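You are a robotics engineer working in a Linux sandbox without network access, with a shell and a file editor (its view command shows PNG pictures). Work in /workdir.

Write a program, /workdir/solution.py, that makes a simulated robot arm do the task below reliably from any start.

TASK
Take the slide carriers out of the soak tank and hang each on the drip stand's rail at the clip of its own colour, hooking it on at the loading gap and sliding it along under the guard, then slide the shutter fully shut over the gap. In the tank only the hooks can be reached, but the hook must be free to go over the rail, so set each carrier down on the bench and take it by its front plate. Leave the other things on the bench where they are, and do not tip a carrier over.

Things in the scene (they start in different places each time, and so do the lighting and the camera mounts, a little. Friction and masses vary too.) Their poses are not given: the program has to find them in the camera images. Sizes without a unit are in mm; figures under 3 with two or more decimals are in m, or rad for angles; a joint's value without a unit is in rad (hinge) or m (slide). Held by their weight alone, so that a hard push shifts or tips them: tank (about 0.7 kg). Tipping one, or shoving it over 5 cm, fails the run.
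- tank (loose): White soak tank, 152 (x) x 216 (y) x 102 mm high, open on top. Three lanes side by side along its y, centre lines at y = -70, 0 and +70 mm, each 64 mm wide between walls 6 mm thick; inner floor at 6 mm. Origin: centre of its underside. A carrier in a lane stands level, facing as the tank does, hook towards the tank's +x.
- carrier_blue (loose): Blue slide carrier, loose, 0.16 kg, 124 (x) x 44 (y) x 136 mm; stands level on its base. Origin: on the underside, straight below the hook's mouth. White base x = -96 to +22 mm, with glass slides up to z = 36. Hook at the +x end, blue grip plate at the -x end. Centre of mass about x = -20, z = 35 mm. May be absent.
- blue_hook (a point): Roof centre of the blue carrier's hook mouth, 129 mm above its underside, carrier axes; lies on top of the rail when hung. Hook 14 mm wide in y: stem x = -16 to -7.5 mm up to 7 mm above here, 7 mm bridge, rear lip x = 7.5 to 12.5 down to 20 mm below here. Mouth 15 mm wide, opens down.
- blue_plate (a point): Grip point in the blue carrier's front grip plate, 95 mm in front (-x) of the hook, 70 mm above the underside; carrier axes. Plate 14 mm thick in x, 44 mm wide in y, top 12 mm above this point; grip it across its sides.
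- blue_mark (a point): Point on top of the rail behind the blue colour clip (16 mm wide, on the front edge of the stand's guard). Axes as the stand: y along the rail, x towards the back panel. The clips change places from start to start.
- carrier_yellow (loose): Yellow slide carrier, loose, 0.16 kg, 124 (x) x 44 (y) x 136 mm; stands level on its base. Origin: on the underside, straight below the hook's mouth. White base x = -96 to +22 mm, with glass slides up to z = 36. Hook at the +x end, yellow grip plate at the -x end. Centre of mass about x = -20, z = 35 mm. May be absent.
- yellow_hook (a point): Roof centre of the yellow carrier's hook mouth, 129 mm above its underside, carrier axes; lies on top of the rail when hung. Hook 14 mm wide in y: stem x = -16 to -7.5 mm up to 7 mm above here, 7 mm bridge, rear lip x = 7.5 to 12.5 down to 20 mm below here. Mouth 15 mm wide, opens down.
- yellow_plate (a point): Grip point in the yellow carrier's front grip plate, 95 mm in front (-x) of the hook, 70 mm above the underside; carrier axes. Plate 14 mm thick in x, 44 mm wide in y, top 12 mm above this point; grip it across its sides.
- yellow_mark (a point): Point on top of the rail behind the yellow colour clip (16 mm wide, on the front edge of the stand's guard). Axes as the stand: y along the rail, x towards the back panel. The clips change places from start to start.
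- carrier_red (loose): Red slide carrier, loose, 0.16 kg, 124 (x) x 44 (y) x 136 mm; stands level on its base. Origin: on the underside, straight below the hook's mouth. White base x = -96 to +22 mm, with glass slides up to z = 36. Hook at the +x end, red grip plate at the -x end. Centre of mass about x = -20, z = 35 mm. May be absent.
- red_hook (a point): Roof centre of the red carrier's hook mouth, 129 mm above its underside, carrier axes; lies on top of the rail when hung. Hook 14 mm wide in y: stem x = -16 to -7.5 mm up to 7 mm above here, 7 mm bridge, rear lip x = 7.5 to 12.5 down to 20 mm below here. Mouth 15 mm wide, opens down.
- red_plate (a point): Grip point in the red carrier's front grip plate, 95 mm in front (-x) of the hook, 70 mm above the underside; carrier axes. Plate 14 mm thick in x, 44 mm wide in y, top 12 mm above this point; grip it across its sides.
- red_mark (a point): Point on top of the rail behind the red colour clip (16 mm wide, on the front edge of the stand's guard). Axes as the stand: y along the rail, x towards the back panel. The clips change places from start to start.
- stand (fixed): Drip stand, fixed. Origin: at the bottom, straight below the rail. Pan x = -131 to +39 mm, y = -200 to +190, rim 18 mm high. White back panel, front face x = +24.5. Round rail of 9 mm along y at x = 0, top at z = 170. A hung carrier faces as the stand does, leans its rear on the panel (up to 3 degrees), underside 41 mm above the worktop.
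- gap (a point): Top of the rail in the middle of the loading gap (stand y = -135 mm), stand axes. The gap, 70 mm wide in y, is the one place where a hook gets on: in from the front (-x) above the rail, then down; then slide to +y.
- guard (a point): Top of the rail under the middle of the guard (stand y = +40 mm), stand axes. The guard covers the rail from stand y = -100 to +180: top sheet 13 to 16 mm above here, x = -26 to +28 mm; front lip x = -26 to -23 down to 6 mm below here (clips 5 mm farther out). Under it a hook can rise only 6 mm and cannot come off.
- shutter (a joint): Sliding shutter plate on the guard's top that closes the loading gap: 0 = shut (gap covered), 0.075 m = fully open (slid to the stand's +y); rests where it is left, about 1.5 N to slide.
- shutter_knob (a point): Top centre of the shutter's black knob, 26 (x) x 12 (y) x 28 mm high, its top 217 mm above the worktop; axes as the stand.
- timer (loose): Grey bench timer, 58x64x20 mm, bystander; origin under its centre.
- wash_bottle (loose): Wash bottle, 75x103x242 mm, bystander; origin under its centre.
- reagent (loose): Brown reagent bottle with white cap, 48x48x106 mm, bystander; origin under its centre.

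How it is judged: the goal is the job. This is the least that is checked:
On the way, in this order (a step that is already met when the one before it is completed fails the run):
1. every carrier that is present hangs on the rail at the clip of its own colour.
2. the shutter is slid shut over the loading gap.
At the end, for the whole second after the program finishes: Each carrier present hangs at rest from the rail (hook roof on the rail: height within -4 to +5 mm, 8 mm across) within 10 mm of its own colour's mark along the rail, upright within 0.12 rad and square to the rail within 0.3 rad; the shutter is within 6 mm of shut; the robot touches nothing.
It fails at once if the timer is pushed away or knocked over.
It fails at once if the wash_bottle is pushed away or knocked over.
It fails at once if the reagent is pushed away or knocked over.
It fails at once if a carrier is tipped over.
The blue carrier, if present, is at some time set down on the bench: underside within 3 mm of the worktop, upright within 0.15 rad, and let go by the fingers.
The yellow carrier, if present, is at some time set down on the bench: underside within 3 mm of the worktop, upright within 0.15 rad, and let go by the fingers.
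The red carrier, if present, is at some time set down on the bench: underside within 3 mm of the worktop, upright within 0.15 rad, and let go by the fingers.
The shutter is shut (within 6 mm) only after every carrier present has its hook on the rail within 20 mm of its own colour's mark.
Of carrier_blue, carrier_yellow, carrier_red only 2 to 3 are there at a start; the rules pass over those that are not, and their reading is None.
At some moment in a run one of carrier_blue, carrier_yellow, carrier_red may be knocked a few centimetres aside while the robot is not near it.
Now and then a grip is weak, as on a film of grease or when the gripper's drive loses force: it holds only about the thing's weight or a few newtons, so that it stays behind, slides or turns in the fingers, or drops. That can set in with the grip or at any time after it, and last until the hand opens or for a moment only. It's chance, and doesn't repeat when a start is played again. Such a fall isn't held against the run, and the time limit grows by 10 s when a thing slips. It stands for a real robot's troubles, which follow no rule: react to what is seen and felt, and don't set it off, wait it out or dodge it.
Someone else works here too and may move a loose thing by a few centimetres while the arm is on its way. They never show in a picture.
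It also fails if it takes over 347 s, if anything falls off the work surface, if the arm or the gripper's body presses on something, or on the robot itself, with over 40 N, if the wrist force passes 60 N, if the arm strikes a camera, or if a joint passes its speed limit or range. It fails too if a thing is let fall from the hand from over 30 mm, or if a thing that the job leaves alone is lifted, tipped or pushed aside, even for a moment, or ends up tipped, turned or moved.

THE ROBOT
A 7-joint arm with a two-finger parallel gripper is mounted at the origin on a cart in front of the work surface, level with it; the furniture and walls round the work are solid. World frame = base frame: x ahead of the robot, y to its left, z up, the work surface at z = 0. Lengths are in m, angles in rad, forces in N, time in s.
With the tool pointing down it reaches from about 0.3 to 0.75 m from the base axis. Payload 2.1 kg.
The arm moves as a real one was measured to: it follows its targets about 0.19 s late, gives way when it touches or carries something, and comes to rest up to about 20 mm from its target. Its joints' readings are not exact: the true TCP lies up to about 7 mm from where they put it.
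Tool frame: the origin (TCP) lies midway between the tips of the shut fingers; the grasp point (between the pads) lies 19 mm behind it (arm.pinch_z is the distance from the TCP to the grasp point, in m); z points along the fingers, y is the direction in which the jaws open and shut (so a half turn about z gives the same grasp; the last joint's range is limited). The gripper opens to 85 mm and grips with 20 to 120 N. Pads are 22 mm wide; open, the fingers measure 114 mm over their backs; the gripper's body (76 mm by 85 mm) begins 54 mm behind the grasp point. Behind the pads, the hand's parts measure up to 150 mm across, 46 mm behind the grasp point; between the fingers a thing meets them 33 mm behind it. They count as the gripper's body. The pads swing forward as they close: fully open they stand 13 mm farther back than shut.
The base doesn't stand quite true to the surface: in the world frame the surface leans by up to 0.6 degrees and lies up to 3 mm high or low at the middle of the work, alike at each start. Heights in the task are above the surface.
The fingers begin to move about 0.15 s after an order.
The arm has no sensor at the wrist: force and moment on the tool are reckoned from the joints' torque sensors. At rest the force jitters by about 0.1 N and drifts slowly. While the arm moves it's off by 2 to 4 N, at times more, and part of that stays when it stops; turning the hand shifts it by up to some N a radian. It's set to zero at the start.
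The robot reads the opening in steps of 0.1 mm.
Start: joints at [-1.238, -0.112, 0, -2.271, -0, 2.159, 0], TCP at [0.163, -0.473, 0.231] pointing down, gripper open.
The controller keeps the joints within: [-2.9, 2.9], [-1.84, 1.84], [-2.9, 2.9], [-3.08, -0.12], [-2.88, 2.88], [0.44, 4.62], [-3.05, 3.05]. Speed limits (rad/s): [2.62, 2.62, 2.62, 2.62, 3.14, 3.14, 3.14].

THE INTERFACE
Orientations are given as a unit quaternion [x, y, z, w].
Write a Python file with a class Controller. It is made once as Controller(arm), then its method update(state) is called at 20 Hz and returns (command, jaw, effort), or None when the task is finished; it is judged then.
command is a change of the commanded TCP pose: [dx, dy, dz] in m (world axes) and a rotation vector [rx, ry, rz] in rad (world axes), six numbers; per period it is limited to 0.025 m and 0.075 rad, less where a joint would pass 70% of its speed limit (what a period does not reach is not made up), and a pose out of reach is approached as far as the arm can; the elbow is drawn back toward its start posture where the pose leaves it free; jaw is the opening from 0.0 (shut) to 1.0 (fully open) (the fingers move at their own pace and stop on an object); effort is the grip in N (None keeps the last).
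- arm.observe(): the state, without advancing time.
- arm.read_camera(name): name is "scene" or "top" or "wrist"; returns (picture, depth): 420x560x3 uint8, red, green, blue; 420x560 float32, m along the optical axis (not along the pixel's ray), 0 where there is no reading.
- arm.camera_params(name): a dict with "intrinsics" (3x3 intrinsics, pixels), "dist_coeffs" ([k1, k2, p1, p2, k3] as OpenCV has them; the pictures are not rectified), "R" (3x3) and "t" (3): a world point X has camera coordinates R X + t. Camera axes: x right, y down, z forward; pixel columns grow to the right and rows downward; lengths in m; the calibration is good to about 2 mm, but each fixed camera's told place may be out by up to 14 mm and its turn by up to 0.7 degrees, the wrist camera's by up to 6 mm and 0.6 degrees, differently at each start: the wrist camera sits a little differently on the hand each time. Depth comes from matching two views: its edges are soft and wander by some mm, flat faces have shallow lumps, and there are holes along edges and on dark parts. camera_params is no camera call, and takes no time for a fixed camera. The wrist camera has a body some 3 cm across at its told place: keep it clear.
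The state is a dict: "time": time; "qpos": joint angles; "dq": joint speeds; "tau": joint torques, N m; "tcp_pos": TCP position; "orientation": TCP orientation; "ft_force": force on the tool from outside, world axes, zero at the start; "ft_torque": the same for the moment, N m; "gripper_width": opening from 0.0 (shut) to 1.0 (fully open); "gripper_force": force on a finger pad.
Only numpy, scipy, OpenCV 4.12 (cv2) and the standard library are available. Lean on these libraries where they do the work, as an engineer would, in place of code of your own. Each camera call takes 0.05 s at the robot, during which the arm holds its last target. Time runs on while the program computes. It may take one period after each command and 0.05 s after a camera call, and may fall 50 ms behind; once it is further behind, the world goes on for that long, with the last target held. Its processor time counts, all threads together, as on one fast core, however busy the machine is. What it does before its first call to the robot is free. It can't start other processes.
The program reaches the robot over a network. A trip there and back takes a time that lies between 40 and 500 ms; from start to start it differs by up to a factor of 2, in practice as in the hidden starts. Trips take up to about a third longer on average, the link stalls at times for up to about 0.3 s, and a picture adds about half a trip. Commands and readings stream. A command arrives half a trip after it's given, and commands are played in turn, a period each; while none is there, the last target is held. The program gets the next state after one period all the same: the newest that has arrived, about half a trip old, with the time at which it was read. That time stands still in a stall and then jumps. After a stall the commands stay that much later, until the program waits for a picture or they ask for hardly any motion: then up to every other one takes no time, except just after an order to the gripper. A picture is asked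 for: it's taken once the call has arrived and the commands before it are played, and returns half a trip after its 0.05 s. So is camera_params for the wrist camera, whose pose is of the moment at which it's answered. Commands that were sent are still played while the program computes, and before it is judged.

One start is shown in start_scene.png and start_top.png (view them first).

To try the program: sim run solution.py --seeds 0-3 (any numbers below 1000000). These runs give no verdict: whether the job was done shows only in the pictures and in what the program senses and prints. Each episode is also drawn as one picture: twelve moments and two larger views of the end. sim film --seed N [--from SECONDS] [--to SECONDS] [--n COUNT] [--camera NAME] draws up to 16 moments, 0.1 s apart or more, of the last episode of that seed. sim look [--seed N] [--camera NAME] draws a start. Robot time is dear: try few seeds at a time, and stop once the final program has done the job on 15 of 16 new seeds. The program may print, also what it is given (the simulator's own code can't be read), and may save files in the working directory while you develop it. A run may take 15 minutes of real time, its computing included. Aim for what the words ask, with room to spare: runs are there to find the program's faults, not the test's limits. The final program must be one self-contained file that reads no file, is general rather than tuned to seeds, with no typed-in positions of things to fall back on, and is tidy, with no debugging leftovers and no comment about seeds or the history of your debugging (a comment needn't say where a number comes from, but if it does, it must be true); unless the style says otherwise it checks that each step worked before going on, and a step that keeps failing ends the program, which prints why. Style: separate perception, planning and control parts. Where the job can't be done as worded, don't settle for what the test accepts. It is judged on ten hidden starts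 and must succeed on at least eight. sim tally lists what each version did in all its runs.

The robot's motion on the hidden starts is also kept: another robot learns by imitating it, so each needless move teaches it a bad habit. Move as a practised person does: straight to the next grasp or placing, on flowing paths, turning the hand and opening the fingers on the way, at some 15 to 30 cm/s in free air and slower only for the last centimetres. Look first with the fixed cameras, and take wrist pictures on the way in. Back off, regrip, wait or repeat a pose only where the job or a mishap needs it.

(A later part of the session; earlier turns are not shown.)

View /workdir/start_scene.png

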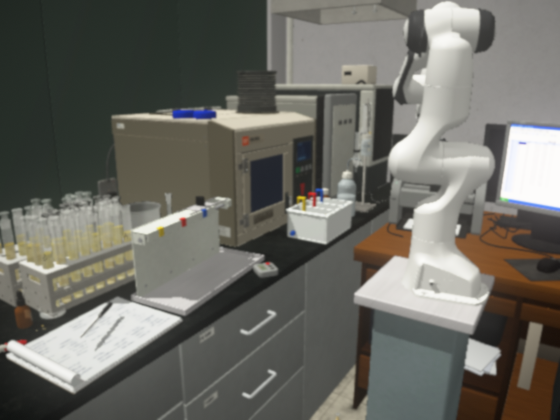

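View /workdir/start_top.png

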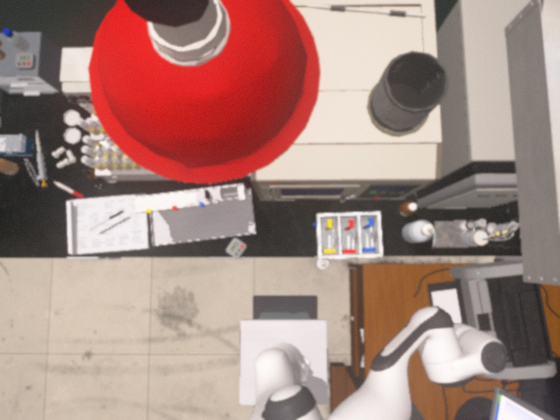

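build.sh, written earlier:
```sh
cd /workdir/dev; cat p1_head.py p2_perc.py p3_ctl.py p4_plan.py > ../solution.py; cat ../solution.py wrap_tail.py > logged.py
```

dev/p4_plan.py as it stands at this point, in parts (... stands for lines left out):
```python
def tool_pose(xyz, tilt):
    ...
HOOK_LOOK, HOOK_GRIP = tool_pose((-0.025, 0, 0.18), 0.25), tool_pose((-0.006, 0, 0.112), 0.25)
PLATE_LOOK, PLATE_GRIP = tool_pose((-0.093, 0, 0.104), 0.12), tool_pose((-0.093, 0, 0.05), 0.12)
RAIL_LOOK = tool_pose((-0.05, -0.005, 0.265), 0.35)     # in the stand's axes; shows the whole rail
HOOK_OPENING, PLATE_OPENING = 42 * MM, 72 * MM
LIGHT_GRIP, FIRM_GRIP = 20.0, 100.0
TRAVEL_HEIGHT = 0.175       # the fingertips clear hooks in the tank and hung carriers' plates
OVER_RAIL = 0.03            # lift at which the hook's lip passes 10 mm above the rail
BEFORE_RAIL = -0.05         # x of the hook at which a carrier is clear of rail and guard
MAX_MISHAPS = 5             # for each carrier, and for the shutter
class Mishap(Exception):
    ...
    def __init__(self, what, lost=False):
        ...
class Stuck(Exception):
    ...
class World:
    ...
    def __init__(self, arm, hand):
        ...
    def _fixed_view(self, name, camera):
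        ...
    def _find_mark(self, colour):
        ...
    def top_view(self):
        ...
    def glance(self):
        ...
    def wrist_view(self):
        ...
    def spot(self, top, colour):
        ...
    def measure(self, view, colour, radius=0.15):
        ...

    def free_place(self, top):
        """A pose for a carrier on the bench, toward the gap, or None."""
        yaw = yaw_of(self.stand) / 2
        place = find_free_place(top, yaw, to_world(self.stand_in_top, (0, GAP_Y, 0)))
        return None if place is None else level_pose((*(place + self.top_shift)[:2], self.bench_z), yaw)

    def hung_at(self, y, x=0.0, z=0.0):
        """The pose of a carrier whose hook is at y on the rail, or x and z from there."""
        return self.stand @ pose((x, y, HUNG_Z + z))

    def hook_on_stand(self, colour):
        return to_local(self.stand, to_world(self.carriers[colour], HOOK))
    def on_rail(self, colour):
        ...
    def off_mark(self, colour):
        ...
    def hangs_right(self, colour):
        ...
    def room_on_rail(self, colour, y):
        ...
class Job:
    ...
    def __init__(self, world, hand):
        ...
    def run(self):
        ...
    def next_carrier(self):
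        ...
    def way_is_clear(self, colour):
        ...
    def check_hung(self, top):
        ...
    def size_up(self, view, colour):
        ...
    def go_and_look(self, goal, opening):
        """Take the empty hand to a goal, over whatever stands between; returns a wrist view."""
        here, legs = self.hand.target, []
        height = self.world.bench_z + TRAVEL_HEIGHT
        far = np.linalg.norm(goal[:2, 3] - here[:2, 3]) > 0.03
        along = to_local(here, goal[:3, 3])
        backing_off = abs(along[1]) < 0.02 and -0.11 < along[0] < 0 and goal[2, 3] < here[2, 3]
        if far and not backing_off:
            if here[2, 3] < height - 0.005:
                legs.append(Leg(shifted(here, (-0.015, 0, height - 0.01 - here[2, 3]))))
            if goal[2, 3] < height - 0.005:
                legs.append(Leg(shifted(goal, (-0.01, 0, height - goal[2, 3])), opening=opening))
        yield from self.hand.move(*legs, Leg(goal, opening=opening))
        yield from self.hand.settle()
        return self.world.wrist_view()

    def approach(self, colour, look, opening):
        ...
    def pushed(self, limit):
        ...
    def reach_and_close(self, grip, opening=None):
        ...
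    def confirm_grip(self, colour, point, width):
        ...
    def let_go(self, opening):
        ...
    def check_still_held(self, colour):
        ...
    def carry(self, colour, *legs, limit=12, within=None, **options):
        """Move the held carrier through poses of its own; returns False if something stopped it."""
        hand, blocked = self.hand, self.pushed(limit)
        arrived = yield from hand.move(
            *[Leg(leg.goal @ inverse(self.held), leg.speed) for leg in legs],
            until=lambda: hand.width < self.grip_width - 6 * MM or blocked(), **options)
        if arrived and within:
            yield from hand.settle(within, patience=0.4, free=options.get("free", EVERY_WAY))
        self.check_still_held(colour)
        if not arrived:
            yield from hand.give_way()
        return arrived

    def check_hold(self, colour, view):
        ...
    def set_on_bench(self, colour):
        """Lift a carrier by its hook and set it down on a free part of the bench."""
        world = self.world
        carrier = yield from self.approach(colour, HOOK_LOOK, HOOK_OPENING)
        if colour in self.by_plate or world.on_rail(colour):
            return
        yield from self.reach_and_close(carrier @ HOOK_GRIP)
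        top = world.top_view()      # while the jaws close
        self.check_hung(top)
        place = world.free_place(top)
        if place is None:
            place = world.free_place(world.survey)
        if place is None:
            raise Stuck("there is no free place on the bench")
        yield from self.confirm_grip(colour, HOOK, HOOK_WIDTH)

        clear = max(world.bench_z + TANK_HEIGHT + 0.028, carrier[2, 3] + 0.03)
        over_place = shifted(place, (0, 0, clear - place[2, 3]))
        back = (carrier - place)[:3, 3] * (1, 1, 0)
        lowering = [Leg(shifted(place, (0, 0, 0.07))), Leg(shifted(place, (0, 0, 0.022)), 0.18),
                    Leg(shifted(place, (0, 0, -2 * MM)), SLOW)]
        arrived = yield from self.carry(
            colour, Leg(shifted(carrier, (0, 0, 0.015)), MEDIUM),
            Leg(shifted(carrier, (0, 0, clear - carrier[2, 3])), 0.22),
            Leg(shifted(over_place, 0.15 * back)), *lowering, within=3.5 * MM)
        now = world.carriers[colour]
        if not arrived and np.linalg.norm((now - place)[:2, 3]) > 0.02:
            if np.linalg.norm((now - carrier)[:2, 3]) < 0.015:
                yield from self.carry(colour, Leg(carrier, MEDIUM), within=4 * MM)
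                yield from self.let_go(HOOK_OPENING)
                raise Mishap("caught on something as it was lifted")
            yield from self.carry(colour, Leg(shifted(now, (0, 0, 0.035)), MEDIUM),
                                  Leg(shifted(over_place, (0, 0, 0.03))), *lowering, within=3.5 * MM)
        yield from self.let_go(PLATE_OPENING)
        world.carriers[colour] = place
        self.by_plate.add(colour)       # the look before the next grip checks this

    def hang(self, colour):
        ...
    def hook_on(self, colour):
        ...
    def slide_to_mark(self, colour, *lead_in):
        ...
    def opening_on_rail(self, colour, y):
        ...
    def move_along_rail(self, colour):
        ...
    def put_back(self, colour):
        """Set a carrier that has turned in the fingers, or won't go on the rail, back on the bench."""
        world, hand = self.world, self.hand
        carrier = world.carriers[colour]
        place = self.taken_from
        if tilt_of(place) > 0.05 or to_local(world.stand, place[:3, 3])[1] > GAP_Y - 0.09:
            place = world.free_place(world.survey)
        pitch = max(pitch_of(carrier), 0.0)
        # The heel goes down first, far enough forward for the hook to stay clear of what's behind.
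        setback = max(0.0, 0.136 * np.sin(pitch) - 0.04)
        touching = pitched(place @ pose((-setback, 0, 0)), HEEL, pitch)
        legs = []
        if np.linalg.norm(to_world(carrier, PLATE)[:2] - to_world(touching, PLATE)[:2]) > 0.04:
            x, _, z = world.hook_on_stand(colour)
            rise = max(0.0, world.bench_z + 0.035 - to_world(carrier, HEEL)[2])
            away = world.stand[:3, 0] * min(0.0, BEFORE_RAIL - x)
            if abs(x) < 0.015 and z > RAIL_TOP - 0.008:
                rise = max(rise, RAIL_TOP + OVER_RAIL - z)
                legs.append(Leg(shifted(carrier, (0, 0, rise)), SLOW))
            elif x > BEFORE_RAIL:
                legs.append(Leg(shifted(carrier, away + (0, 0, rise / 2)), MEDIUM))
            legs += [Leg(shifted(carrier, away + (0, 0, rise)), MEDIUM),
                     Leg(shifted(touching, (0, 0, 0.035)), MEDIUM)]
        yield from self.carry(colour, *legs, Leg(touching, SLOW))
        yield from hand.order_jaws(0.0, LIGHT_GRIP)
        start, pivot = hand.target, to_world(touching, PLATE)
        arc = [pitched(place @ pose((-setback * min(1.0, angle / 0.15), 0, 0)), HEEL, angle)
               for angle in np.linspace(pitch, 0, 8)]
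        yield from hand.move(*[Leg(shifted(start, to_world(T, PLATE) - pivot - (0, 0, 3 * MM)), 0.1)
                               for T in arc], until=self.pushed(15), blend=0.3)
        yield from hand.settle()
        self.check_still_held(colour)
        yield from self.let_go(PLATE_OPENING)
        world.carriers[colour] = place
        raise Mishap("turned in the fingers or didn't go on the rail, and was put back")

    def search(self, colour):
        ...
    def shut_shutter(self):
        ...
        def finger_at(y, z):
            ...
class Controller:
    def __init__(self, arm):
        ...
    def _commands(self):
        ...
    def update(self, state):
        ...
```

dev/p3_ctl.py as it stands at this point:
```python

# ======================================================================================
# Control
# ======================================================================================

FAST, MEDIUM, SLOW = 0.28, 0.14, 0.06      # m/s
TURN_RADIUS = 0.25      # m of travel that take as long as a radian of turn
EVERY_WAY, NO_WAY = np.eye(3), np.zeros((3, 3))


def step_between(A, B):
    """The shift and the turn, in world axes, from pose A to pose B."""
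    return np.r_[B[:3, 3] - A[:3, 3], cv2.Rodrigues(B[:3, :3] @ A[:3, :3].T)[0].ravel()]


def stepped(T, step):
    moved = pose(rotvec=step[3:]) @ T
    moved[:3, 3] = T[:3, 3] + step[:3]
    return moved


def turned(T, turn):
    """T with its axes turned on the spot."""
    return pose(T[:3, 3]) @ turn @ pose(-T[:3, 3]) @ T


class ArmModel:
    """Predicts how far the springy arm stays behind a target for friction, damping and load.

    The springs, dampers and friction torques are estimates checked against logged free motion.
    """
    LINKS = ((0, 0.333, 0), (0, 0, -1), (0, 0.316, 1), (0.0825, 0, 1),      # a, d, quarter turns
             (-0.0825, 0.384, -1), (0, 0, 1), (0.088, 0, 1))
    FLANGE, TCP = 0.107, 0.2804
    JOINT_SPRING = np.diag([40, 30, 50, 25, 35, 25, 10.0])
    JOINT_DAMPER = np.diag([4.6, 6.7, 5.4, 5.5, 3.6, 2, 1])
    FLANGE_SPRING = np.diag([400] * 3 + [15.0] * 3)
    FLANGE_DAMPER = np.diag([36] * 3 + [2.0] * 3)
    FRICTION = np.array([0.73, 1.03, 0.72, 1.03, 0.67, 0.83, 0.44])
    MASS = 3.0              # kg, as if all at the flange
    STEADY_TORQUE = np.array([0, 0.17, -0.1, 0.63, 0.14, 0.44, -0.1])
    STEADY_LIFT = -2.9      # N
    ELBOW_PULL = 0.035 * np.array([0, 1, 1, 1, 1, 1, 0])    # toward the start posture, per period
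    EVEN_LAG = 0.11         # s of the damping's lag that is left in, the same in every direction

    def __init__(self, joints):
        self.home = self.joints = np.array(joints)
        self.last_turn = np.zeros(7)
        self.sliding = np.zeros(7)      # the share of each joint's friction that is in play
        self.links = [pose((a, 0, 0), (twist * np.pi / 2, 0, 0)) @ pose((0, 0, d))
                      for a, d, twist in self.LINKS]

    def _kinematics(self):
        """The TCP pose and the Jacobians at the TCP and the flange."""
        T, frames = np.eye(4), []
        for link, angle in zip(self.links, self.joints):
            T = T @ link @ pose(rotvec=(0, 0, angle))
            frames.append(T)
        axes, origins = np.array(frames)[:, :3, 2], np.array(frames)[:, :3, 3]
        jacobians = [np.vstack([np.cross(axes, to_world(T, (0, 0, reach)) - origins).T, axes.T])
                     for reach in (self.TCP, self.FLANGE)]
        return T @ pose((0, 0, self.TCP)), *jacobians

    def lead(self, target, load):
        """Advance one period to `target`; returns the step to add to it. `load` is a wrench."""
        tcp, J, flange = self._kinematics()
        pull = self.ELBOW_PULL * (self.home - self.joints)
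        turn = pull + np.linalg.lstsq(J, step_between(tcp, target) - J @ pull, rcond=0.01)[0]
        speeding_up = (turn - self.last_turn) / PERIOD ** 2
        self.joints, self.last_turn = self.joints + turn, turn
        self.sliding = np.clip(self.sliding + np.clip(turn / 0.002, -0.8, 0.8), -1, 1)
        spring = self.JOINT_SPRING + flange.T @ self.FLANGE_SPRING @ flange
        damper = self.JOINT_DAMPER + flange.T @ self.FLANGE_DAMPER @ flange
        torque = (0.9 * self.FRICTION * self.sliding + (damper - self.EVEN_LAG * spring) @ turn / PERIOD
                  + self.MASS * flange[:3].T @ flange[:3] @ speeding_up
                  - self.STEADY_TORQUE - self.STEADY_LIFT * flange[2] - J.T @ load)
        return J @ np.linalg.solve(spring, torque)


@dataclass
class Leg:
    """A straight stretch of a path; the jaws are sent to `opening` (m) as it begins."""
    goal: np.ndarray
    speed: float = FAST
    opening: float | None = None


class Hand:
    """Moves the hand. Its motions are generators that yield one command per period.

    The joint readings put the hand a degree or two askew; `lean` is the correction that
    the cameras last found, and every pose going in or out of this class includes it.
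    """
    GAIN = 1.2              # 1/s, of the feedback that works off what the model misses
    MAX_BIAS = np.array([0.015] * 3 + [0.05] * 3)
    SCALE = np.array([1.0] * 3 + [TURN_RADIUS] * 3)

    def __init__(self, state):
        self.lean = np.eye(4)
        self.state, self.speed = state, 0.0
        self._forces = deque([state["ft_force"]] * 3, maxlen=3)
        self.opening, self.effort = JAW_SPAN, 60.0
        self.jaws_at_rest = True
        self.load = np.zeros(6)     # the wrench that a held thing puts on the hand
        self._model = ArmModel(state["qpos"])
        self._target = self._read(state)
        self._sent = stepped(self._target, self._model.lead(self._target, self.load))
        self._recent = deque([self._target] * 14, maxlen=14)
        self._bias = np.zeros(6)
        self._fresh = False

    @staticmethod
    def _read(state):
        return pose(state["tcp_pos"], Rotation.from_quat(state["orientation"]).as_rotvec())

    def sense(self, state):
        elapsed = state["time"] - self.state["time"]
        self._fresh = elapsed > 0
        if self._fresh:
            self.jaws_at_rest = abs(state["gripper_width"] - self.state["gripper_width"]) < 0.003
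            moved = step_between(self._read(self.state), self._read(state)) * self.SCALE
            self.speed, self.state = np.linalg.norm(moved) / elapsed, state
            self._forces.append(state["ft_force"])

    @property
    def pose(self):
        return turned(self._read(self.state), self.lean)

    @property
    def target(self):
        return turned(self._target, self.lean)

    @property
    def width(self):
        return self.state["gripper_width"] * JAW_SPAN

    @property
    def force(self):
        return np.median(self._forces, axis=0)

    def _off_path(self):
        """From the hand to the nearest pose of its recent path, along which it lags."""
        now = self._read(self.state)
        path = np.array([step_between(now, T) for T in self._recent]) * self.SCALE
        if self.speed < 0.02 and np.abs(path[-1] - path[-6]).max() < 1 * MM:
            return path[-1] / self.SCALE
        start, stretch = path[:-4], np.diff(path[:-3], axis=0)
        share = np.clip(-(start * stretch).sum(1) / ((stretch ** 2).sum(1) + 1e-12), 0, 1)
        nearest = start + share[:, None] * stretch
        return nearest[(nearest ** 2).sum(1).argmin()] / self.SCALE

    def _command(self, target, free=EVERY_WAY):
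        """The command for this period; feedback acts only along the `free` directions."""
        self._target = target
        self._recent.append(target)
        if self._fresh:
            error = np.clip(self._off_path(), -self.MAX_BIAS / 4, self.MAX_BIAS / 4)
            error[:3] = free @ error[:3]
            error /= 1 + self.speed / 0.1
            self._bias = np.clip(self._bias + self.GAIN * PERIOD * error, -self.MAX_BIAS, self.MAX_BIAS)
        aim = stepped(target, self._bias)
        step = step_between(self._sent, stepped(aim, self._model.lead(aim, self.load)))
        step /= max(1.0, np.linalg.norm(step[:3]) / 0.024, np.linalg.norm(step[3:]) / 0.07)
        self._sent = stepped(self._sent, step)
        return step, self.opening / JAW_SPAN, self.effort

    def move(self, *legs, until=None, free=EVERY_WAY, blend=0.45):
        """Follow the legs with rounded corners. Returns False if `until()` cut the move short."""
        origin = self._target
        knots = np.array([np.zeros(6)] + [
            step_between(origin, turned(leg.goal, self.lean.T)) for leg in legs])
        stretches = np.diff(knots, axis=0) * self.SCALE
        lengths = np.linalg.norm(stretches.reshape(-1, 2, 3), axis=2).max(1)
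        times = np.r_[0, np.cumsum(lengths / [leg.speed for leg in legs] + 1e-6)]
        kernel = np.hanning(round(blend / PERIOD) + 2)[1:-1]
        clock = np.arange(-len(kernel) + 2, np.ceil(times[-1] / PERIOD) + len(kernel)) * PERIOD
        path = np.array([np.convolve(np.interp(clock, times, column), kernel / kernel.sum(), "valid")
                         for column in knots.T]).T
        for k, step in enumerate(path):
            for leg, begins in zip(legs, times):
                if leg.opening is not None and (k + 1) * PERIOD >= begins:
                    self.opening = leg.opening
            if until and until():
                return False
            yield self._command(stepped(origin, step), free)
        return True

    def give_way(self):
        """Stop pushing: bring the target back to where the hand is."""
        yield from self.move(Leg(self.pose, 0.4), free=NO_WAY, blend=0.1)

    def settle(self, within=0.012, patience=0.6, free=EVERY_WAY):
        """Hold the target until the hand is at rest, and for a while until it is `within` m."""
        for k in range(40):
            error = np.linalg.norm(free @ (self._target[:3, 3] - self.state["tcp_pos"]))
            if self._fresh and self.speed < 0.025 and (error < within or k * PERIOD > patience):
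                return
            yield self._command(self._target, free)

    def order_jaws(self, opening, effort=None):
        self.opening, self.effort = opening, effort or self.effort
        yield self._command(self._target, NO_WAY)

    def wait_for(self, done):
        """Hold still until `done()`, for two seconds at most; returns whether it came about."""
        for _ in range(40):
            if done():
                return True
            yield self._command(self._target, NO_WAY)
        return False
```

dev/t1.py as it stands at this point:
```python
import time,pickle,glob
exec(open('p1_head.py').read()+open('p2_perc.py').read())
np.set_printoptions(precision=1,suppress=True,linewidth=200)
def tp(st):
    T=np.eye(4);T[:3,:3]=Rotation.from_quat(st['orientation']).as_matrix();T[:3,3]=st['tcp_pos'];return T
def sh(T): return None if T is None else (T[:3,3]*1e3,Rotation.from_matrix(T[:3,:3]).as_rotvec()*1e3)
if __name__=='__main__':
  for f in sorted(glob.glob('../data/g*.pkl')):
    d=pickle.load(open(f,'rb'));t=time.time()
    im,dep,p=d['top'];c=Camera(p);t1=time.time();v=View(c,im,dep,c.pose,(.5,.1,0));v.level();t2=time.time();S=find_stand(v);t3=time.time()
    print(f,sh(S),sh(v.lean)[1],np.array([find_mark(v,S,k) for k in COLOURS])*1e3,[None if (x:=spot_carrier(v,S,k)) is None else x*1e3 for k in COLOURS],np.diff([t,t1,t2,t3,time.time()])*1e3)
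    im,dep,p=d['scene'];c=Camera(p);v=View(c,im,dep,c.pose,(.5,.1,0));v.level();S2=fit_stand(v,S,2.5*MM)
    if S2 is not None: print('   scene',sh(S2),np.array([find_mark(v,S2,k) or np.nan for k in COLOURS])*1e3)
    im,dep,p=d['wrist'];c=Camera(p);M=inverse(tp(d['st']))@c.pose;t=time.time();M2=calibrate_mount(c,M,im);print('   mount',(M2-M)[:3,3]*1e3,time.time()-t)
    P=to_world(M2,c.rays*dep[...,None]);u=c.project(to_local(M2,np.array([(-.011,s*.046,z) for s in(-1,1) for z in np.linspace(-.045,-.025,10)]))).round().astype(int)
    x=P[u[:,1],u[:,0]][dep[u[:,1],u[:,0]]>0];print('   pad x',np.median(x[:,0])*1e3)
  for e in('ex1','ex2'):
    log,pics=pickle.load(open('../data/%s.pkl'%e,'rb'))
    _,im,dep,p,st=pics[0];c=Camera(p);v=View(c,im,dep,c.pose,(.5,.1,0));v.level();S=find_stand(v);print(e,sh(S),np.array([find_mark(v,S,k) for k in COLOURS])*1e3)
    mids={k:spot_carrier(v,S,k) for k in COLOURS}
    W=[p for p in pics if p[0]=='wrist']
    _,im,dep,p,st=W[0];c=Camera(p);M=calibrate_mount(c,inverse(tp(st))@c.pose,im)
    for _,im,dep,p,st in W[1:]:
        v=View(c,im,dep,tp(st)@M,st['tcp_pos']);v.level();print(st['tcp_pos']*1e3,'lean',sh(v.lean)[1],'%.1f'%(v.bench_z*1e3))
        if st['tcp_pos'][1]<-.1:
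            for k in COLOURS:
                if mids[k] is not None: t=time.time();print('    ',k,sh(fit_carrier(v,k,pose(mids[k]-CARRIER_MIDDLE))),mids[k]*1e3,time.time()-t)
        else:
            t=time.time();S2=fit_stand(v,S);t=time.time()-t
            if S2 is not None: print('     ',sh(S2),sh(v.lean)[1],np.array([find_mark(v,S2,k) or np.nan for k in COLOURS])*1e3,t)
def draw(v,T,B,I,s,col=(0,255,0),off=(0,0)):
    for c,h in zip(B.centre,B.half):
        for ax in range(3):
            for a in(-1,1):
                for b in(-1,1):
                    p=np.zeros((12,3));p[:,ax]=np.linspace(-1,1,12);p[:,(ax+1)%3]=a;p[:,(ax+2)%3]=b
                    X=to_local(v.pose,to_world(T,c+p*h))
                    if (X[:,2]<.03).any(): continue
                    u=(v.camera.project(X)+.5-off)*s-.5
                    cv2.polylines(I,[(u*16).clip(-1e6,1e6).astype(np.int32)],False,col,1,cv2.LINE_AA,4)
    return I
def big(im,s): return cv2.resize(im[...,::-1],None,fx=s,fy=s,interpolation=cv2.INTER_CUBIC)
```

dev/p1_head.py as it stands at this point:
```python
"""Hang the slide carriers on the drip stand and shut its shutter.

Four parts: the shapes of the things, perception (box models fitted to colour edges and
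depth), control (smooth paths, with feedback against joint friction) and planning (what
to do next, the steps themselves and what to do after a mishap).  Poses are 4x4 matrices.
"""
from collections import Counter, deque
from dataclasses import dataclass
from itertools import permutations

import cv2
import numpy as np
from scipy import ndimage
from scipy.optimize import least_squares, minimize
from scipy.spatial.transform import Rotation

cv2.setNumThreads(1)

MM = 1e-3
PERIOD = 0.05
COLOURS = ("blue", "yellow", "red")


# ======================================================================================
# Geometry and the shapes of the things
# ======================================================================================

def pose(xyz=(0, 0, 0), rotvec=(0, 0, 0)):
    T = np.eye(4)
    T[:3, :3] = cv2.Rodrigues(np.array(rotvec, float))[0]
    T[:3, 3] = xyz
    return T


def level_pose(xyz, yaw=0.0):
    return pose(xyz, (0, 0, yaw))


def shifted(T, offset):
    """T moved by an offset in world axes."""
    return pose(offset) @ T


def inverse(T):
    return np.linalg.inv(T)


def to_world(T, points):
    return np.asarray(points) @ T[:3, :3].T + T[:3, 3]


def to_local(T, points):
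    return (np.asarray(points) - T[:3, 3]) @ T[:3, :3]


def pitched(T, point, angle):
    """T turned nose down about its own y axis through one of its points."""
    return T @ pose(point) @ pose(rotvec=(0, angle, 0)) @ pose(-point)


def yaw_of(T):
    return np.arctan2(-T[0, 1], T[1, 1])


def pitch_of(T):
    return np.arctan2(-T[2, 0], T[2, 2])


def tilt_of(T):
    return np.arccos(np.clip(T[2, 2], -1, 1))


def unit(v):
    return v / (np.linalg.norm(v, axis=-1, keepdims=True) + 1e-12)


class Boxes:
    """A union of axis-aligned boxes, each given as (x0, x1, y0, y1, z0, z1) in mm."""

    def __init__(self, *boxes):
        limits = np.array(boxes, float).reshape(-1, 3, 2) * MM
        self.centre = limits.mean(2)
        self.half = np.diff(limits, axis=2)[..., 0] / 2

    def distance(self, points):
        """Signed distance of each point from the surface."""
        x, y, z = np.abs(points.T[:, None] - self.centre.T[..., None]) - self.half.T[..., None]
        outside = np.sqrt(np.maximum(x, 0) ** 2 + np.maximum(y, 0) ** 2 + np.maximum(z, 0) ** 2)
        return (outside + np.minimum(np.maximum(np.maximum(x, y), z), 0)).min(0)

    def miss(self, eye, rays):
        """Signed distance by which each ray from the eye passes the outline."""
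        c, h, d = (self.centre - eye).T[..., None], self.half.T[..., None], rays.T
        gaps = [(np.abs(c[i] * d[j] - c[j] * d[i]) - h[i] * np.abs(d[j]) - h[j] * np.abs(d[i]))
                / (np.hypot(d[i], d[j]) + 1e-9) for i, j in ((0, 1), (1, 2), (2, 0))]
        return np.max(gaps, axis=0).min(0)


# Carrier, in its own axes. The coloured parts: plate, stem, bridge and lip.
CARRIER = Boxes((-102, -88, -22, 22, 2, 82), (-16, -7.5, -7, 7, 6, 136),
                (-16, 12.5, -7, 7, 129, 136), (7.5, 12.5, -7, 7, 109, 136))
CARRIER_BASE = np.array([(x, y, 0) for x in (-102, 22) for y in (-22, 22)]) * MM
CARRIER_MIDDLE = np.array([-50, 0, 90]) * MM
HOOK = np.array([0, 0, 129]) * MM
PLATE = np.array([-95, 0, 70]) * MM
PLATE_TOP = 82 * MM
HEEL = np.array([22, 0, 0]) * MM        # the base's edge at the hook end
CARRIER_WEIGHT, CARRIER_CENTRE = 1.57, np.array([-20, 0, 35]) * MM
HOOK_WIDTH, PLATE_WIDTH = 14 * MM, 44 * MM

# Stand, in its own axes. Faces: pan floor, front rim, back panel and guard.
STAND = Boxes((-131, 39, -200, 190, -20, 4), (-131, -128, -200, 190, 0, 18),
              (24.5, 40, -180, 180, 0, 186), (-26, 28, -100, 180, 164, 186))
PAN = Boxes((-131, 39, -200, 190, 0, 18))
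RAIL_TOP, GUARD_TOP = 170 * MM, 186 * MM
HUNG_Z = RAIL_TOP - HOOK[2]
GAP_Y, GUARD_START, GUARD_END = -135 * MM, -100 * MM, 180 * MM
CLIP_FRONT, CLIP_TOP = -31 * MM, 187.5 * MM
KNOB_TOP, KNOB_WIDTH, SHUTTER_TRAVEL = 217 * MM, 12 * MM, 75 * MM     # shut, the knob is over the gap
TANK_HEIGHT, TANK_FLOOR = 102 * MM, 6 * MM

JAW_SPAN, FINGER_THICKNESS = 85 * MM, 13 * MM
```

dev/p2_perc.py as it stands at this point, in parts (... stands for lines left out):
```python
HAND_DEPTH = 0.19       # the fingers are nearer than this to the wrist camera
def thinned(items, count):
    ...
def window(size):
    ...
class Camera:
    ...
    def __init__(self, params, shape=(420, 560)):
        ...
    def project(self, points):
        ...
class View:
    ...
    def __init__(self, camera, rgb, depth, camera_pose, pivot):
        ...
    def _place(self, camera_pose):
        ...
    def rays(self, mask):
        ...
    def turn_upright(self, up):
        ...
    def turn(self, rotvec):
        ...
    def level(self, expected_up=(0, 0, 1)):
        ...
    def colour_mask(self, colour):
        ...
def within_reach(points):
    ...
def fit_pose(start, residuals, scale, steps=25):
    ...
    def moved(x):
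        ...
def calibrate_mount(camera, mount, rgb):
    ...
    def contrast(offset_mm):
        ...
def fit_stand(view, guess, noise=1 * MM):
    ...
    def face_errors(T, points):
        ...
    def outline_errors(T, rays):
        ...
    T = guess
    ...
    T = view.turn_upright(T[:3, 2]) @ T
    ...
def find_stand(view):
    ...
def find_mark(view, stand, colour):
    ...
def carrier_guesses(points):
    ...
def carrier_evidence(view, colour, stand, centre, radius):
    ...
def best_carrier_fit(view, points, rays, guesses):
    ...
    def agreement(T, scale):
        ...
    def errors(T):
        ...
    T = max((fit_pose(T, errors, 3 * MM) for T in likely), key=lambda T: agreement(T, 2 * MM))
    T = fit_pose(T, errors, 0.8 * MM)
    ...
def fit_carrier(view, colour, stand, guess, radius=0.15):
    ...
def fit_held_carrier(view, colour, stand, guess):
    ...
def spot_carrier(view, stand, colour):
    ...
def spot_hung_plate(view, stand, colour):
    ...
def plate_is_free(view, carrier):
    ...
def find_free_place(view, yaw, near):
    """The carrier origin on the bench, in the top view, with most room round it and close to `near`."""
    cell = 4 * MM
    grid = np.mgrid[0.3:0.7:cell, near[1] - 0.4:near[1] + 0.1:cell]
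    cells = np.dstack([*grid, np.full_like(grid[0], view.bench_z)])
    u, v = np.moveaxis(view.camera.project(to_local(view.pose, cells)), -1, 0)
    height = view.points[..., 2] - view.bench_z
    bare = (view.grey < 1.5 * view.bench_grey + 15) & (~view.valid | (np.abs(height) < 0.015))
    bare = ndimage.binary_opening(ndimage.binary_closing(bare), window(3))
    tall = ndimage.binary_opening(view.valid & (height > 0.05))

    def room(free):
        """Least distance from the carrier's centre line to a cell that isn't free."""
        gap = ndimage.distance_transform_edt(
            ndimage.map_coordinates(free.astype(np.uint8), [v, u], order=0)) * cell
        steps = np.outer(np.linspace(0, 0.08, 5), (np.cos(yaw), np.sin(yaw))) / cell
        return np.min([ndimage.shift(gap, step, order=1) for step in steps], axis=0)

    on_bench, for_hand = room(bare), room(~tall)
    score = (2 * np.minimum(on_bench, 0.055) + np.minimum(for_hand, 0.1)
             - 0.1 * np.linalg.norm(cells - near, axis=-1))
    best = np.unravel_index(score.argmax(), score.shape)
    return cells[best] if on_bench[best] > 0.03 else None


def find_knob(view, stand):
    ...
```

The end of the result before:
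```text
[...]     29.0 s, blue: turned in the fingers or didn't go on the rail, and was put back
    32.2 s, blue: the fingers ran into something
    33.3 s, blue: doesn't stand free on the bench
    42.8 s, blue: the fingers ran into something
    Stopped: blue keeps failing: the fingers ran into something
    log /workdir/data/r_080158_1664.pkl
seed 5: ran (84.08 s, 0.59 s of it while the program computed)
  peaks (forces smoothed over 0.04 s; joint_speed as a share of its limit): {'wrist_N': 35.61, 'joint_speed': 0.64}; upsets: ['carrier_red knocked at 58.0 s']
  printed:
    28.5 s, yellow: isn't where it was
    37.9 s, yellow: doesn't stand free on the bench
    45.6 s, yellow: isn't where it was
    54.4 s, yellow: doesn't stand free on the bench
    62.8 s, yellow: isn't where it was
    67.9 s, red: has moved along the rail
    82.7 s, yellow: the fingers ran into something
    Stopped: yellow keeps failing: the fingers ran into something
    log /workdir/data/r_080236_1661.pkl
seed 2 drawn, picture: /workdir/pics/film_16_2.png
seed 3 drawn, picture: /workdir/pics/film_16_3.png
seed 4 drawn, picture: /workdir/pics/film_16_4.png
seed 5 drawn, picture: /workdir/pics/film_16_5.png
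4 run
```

```bash
cd /workdir/dev; python3 an.py 1662
```

View /workdir/pics/a.png

View /workdir/pics/b.png

```text
0.00 set_on_bench/approach/go_and_look/move | 2.27 set_on_bench/approach/go_and_look/settle | 2.58 set_on_bench/reach_and_close/move | 3.68 set_on_bench/reach_and_close/settle | 3.94 set_on_bench/reach_and_close/order_jaws | 3.98 set_on_bench/confirm_grip/wait_for | 4.39 set_on_bench/confirm_grip/order_jaws | 4.44 set_on_bench/carry/move | 6.74 set_on_bench/carry/give_way/move | 7.04 set_on_bench/carry/move | 7.09 set_on_bench/carry/give_way/move | 7.19 set_on_bench/let_go/order_jaws | 7.25 set_on_bench/let_go/wait_for | 7.49 hang/approach/go_and_look/move | 8.59 hang/approach/go_and_look/settle | 9.19 set_on_bench/approach/go_and_look/move | 10.72 set_on_bench/approach/go_and_look/settle | 11.02 set_on_bench/reach_and_close/move | 12.38 set_on_bench/reach_and_close/settle | 12.98 set_on_bench/reach_and_close/order_jaws | 12.99 set_on_bench/confirm_grip/wait_for | 13.45 set_on_bench/confirm_grip/order_jaws | 13.49 set_on_bench/carry/move | 15.54 set_on_bench/carry/settle | 15.64 set_on_bench/let_go/order_jaws | 15.70 set_on_bench/let_go/wait_for | 15.94 hang/approach/go_and_look/move | 16.69 hang/approach/go_and_look/settle | 17.04 set_on_bench/approach/go_and_look/move | 18.20 set_on_bench/approach/go_and_look/settle | 18.51 set_on_bench/reach_and_close/move | 19.62 set_on_bench/reach_and_close/settle | 19.81 set_on_bench/reach_and_close/order_jaws | 19.87 set_on_bench/confirm_grip/wait_for | 20.32 set_on_bench/confirm_grip/order_jaws | 20.38 set_on_bench/carry/move | 22.32 set_on_bench/carry/give_way/move | 22.61 set_on_bench/carry/move | 22.72 set_on_bench/carry/give_way/move | 22.82 set_on_bench/let_go/order_jaws | 22.87 set_on_bench/let_go/wait_for | 23.12 hang/approach/go_and_look/move | 24.27 hang/approach/go_and_look/settle | 24.67 
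0.5 1 fit_stand [] [581.7 312.4   6.3] [  0.   0. 113.] 17ms
0.5 1 find_mark ['blue'] 145.19039416327644 0ms
0.5 1 find_mark ['yellow'] 42.16993895373414 4ms
0.5 1 find_mark ['red'] -53.75008365998993 0ms
2.8 2 fit_carrier ['blue'] [ 505.3 -305.9    9.1] [-14.  -4.   4.] hook-guess [-1.5 14.6  3.1] 20ms
2.8 2 plate_is_free [] False 4ms
4.2 3 find_free_place [] [524.   42.3   6.3] 12ms
9.4 4 fit_stand [] [579.2 307.    3.2] [  0.  -0. 157.] 20ms
9.4 4 fit_carrier ['blue'] [543.7 -20.7 107.7] [-220.  -18.  -47.] hook-guess [ 19.4 -48.7 101.3] hook@stand [ -80.9 -286.5  230.3] [-220.4   -5.9 -159.5] 32ms
9.4 4 plate_is_free [] True 4ms
11.2 5 fit_stand [] [590.  323.3   4.9] [  0.  -0. 104.] 24ms
11.2 5 fit_carrier ['blue'] [543.6 -14.8 106.2] [ 14.  -7. 219.] hook-guess [  0.8 -24.1   1.6] hook@stand [ -82.7 -333.5  230.3] [ 13.7  -8.2 105.5] 28ms
11.2 5 plate_is_free [] True 4ms
13.2 6 find_free_place [] [ 552.  -213.7    6.3] 15ms
17.3 7 fit_carrier ['blue'] [ 551.1 -197.9    3. ] [ 3. -4. 45.] hook-guess [-0.1  1.5 -1.9] 20ms
17.3 7 plate_is_free [] False 4ms
18.7 8 fit_carrier ['blue'] [ 551.3 -197.9    3.1] [ 9. -1. 48.] hook-guess [ 0.6 -0.7  0.1] 20ms
18.7 8 plate_is_free [] False 4ms
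20.1 9 find_free_place [] None 12ms
0.5 1 find_free_place [] [528.   42.3   6.3] 12ms
24.9 10 fit_stand [] [587.9 310.7   3.3] [  0.  -0. 125.] 16ms
24.9 10 fit_carrier ['blue'] [530.2  19.7 121. ] [-2130.  -929.   339.] hook-guess [-61.6  34.4 -97.4] hook@stand [-149.7 -202.6   31.8] [-2172.1  -804.6   281.7] 48ms
```

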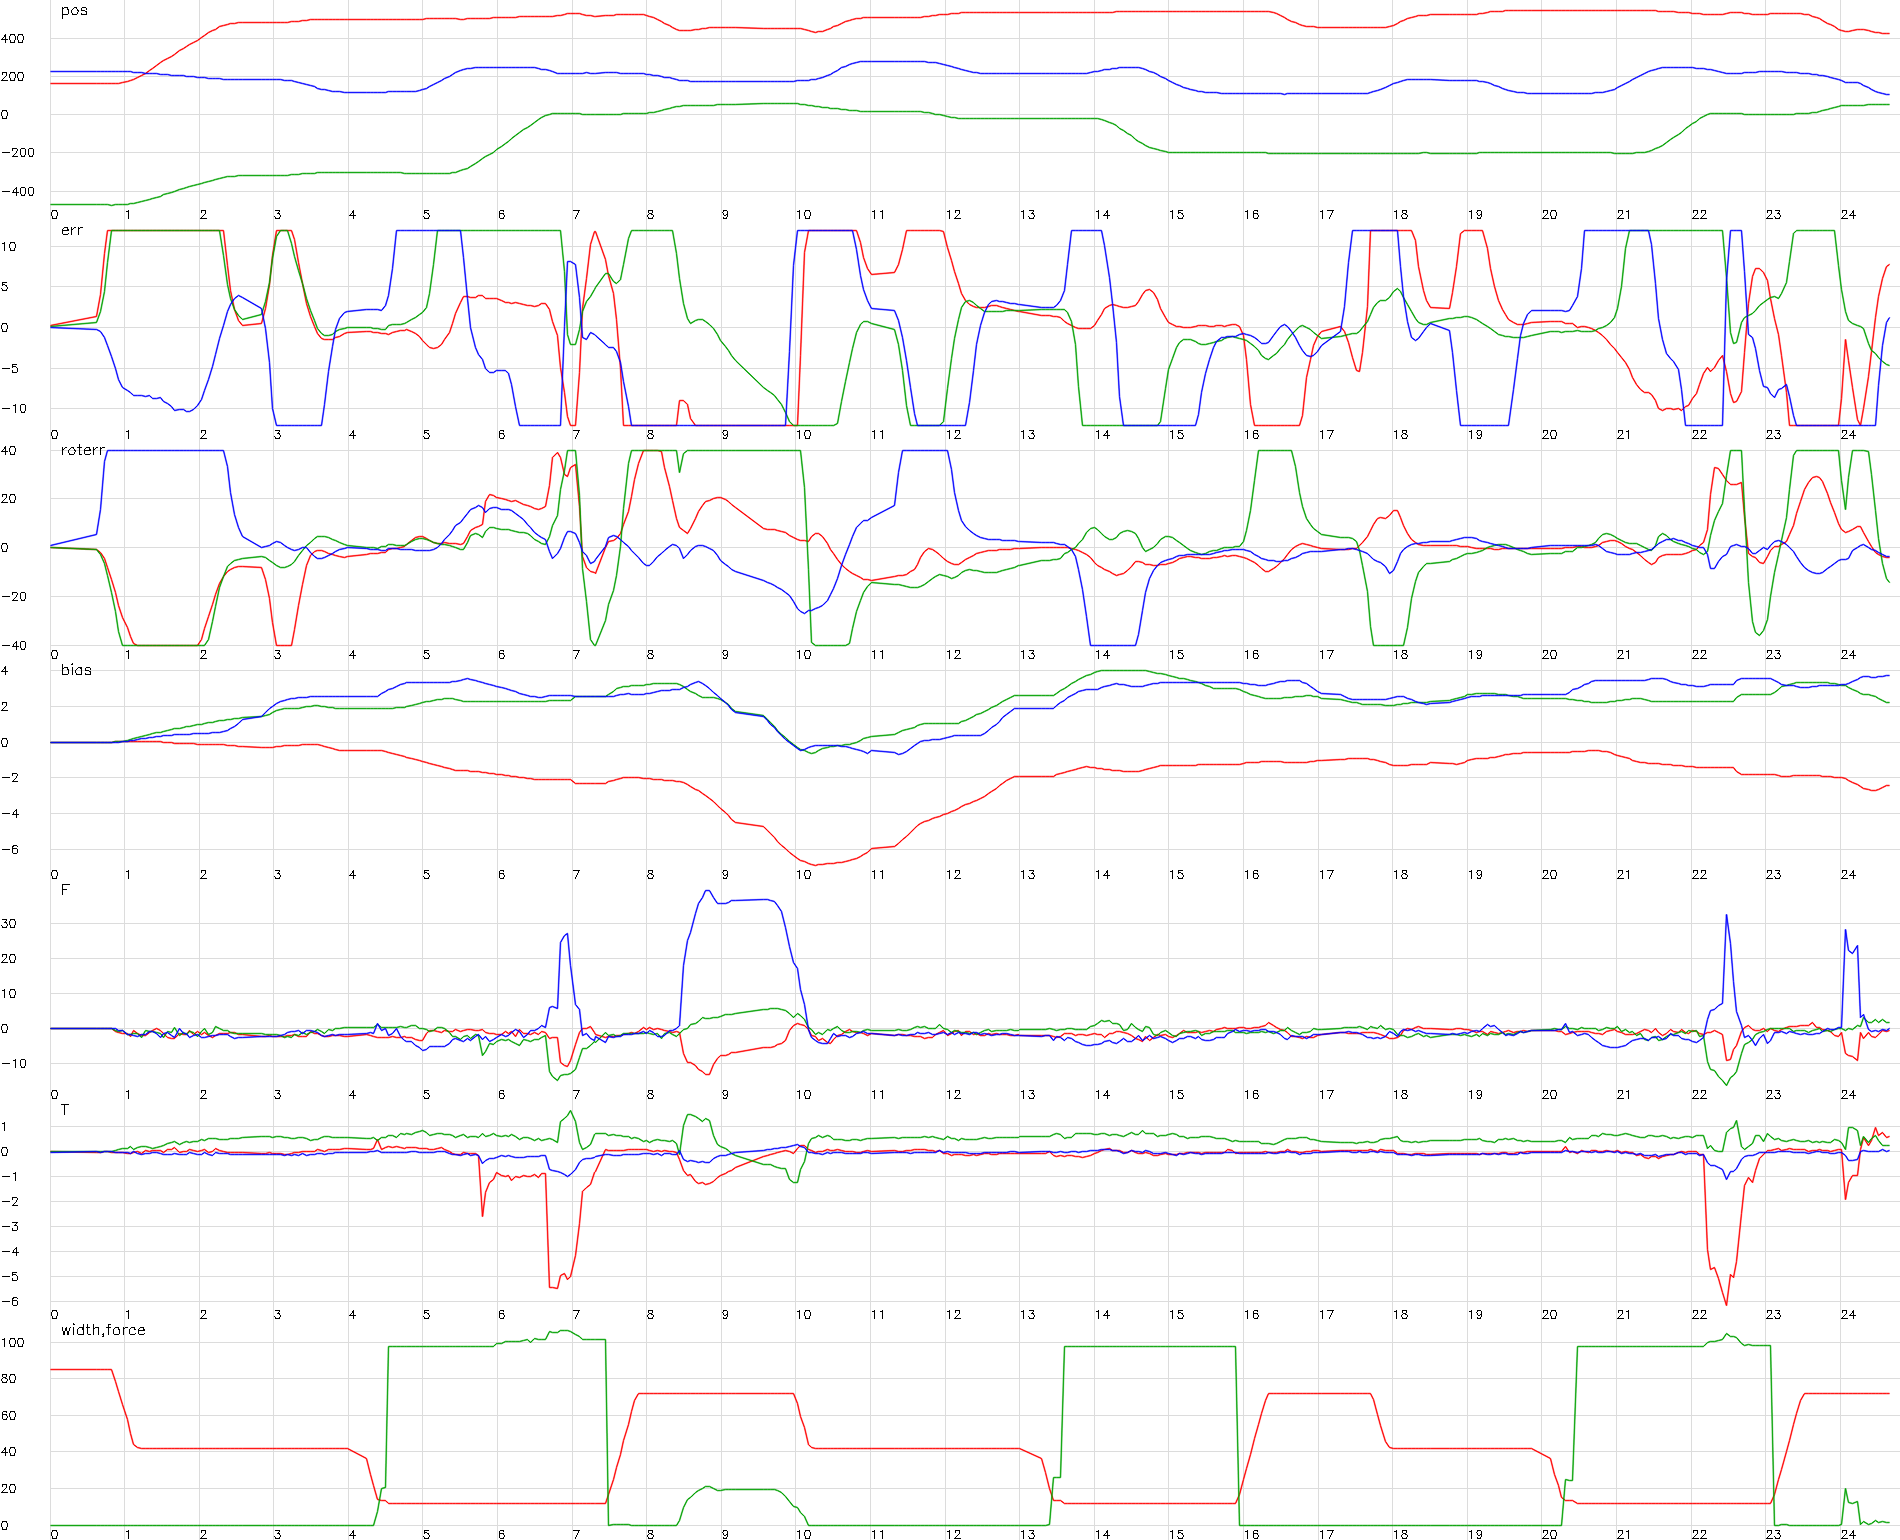

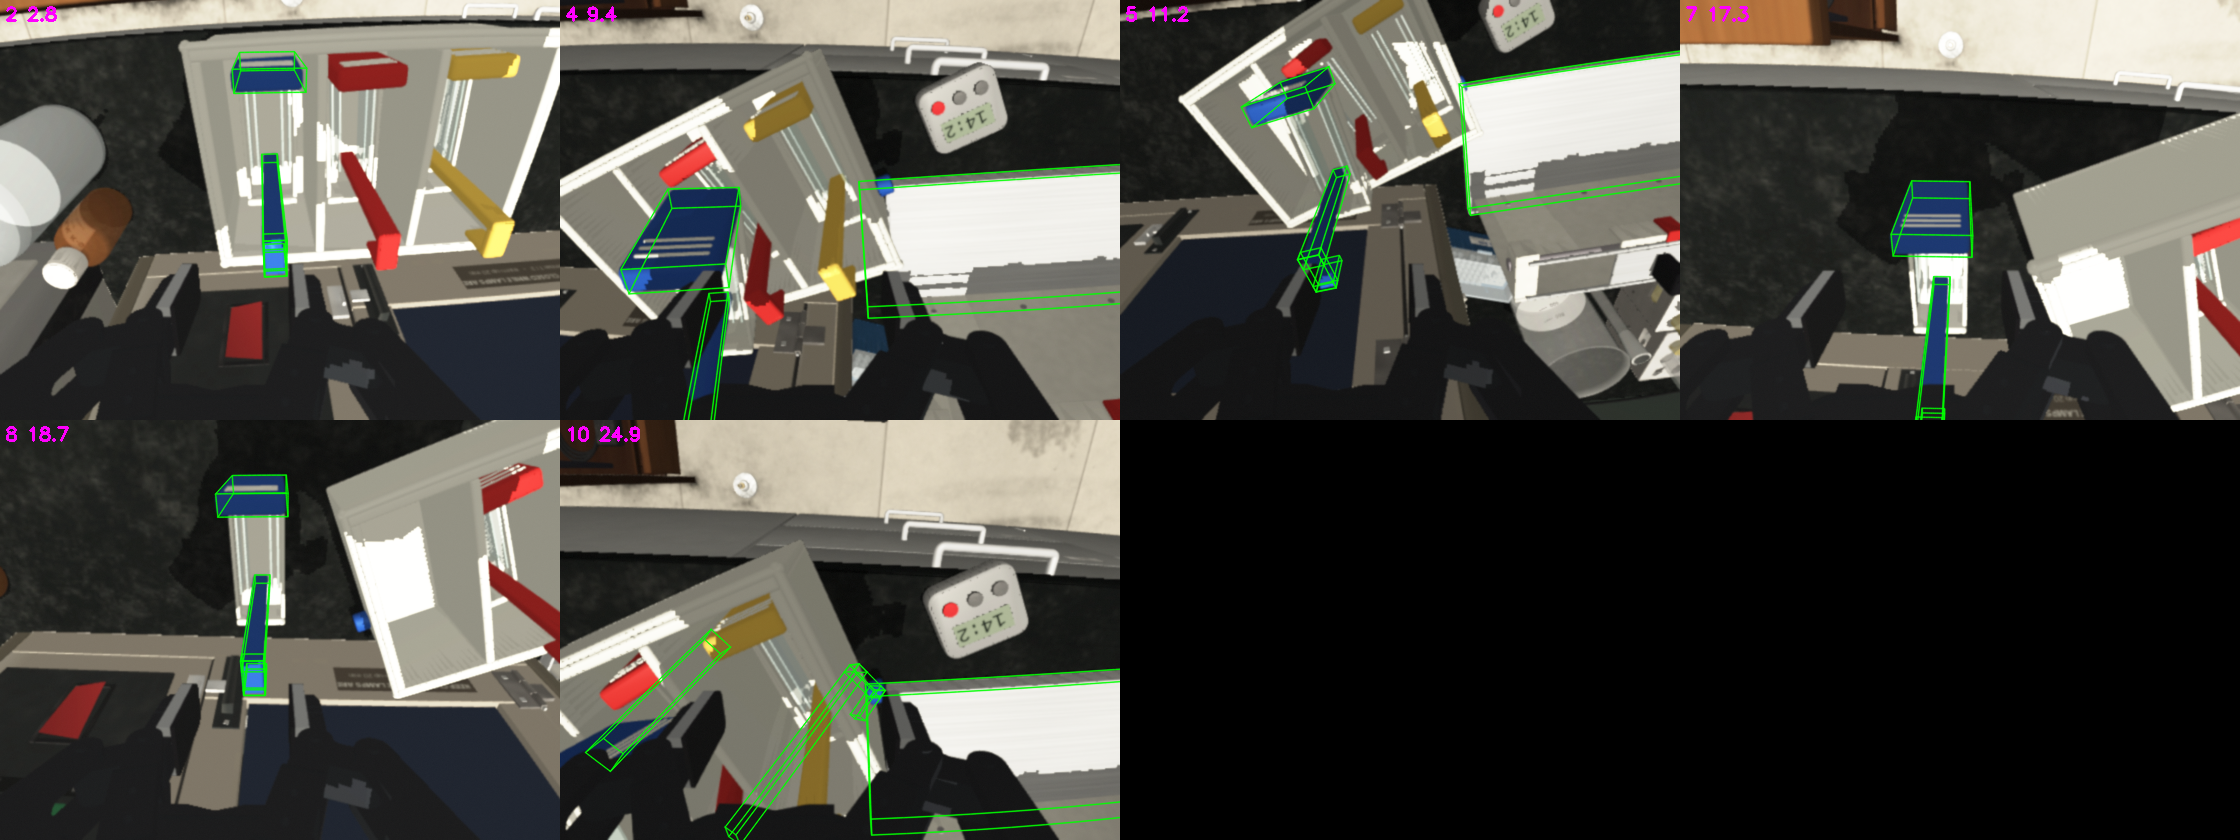

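```bash
cd /workdir/dev; python3 - <<'E'
s=open('p4_plan.py').read()
a=s.index("        clear = max(world.bench_z + TANK_HEIGHT");b=s.index("        world.carriers[colour] = place\n        self.by_plate.add")
s=s[:a]+'''        clear = world.height_to_clear(colour, place) + 0.025
        over_place = shifted(place, (0, 0, clear - place[2, 3]))
        back = (carrier - place)[:3, 3] * (1, 1, 0)
        lowering = [Leg(shifted(place, (0, 0, 0.07))), Leg(shifted(place, (0, 0, 0.022)), 0.18),
                    Leg(shifted(place, (0, 0, -2 * MM)), SLOW)]
        arrived = yield from self.carry(
            colour, Leg(shifted(carrier, (0, 0, 0.015)), MEDIUM),
            Leg(shifted(carrier, (0, 0, clear - carrier[2, 3])), 0.24),
            Leg(shifted(over_place, 0.18 * back)), *lowering, within=3.5 * MM)
        now = world.carriers[colour]
        if not arrived and np.linalg.norm((now - carrier)[:2, 3]) < 0.012:
            yield from self.carry(colour, Leg(carrier, MEDIUM), within=4 * MM)
            yield from self.let_go(HOOK_OPENING)
            raise Mishap("caught on something as it was lifted")
        if not arrived and now[2, 3] > world.bench_z + 0.03:
            yield from self.carry(colour, Leg(shifted(now, (0, 0, 0.035)), MEDIUM),
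                                  Leg(shifted(over_place, (0, 0, 0.03))), *lowering, within=3.5 * MM)
        if world.carriers[colour][2, 3] > world.bench_z + 0.03:
            raise Stuck(f"the way down to the bench is blocked for {colour}")
        yield from self.let_go(PLATE_OPENING)
'''+s[b:]
s=s.replace('''    def hung_at(self''','''    def height_to_clear(self, colour, place):
        """The top of the tank, or of any carrier that stands on this one's way to `place`."""
        start, end = sorted((self.carriers[colour][1, 3], place[1, 3]))
        between = [T[2, 3] + CARRIER_HEIGHT for other, T in self.carriers.items()
                   if other != colour and start < T[1, 3] < end]
        return max(self.bench_z + TANK_HEIGHT, self.carriers[colour][2, 3], *between)

    def hung_at(self''')
s=s.replace('''        yield from self.hand.move(*legs, Leg(goal, opening=opening))
''','''        if not (yield from self.hand.move(*legs, Leg(goal, opening=opening), until=self.pushed(14))):
            yield from self.hand.move(Leg(shifted(self.hand.pose, (-0.01, 0, 0.04))), blend=0.15)
            raise Mishap("the hand ran into something", lost=True)
''')
s=s.replace("        if not arrived:\n            yield from hand.give_way()\n        return arrived","        if not arrived:\n            yield from hand.give_way()\n            self.check_still_held(colour)\n        return arrived")
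open('p4_plan.py','w').write(s)
s=open('p3_ctl.py').read()
s=s.replace("free=NO_WAY, blend=0.1)\n","free=NO_WAY, blend=0.1)\n        yield from self.hold(0.3)\n")
s=s.replace("    def give_way(",'''    def hold(self, seconds):
        for _ in range(round(seconds / PERIOD)):
            yield self._command(self._target, NO_WAY)

    def give_way(''')
open('p3_ctl.py','w').write(s)
s=open('p1_head.py').read()
s=s.replace("PLATE_TOP = 82 * MM","PLATE_TOP, CARRIER_HEIGHT = 82 * MM, 136 * MM")
open('p1_head.py','w').write(s)
s=open('p2_perc.py').read()
s=s.replace("- 0.1 * np.linalg.norm(cells - near, axis=-1))","- 0.1 * np.abs(cells[..., 1] - near[1]) - 0.05 * cells[..., 0])")
open('p2_perc.py','w').write(s)
E
sh build.sh; cd ..; sim run dev/logged.py --seeds 3-4
```

```text
seed 3: ran (74.01 s, 0.48 s of it while the program computed)
  peaks (forces smoothed over 0.04 s; joint_speed as a share of its limit): {'wrist_N': 21.89, 'joint_speed': 0.28}; upsets: ['carrier_red knocked at 34.5 s']
  printed:
    38.3 s, yellow: won't slide to its clip
    44.2 s, yellow: has moved along the rail
    63.5 s, yellow: won't slide to its clip
    66.0 s, yellow: the fingers ran into something
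    68.1 s, yellow: the fingers ran into something
    70.3 s, yellow: the fingers ran into something
    72.6 s, yellow: the fingers ran into something
    Stopped: yellow keeps failing: the fingers ran into something
    log /workdir/data/r_080431_1798.pkl
seed 4: ran (52.63 s, 0.56 s of it while the program computed)
  peaks (forces smoothed over 0.04 s; joint_speed as a share of its limit): {'wrist_N': 27.16, 'joint_speed': 0.25}
  printed:
    39.0 s, yellow: won't slide to its clip
    41.6 s, yellow: the fingers ran into something
    44.1 s, yellow: the fingers ran into something
    46.5 s, yellow: the fingers ran into something
    48.8 s, yellow: the fingers ran into something
    51.2 s, yellow: the fingers ran into something
    Stopped: yellow keeps failing: the fingers ran into something
    log /workdir/data/r_080411_1799.pkl
seed 3 drawn, picture: /workdir/pics/film_18_3.png
seed 4 drawn, picture: /workdir/pics/film_18_4.png
2 run
```

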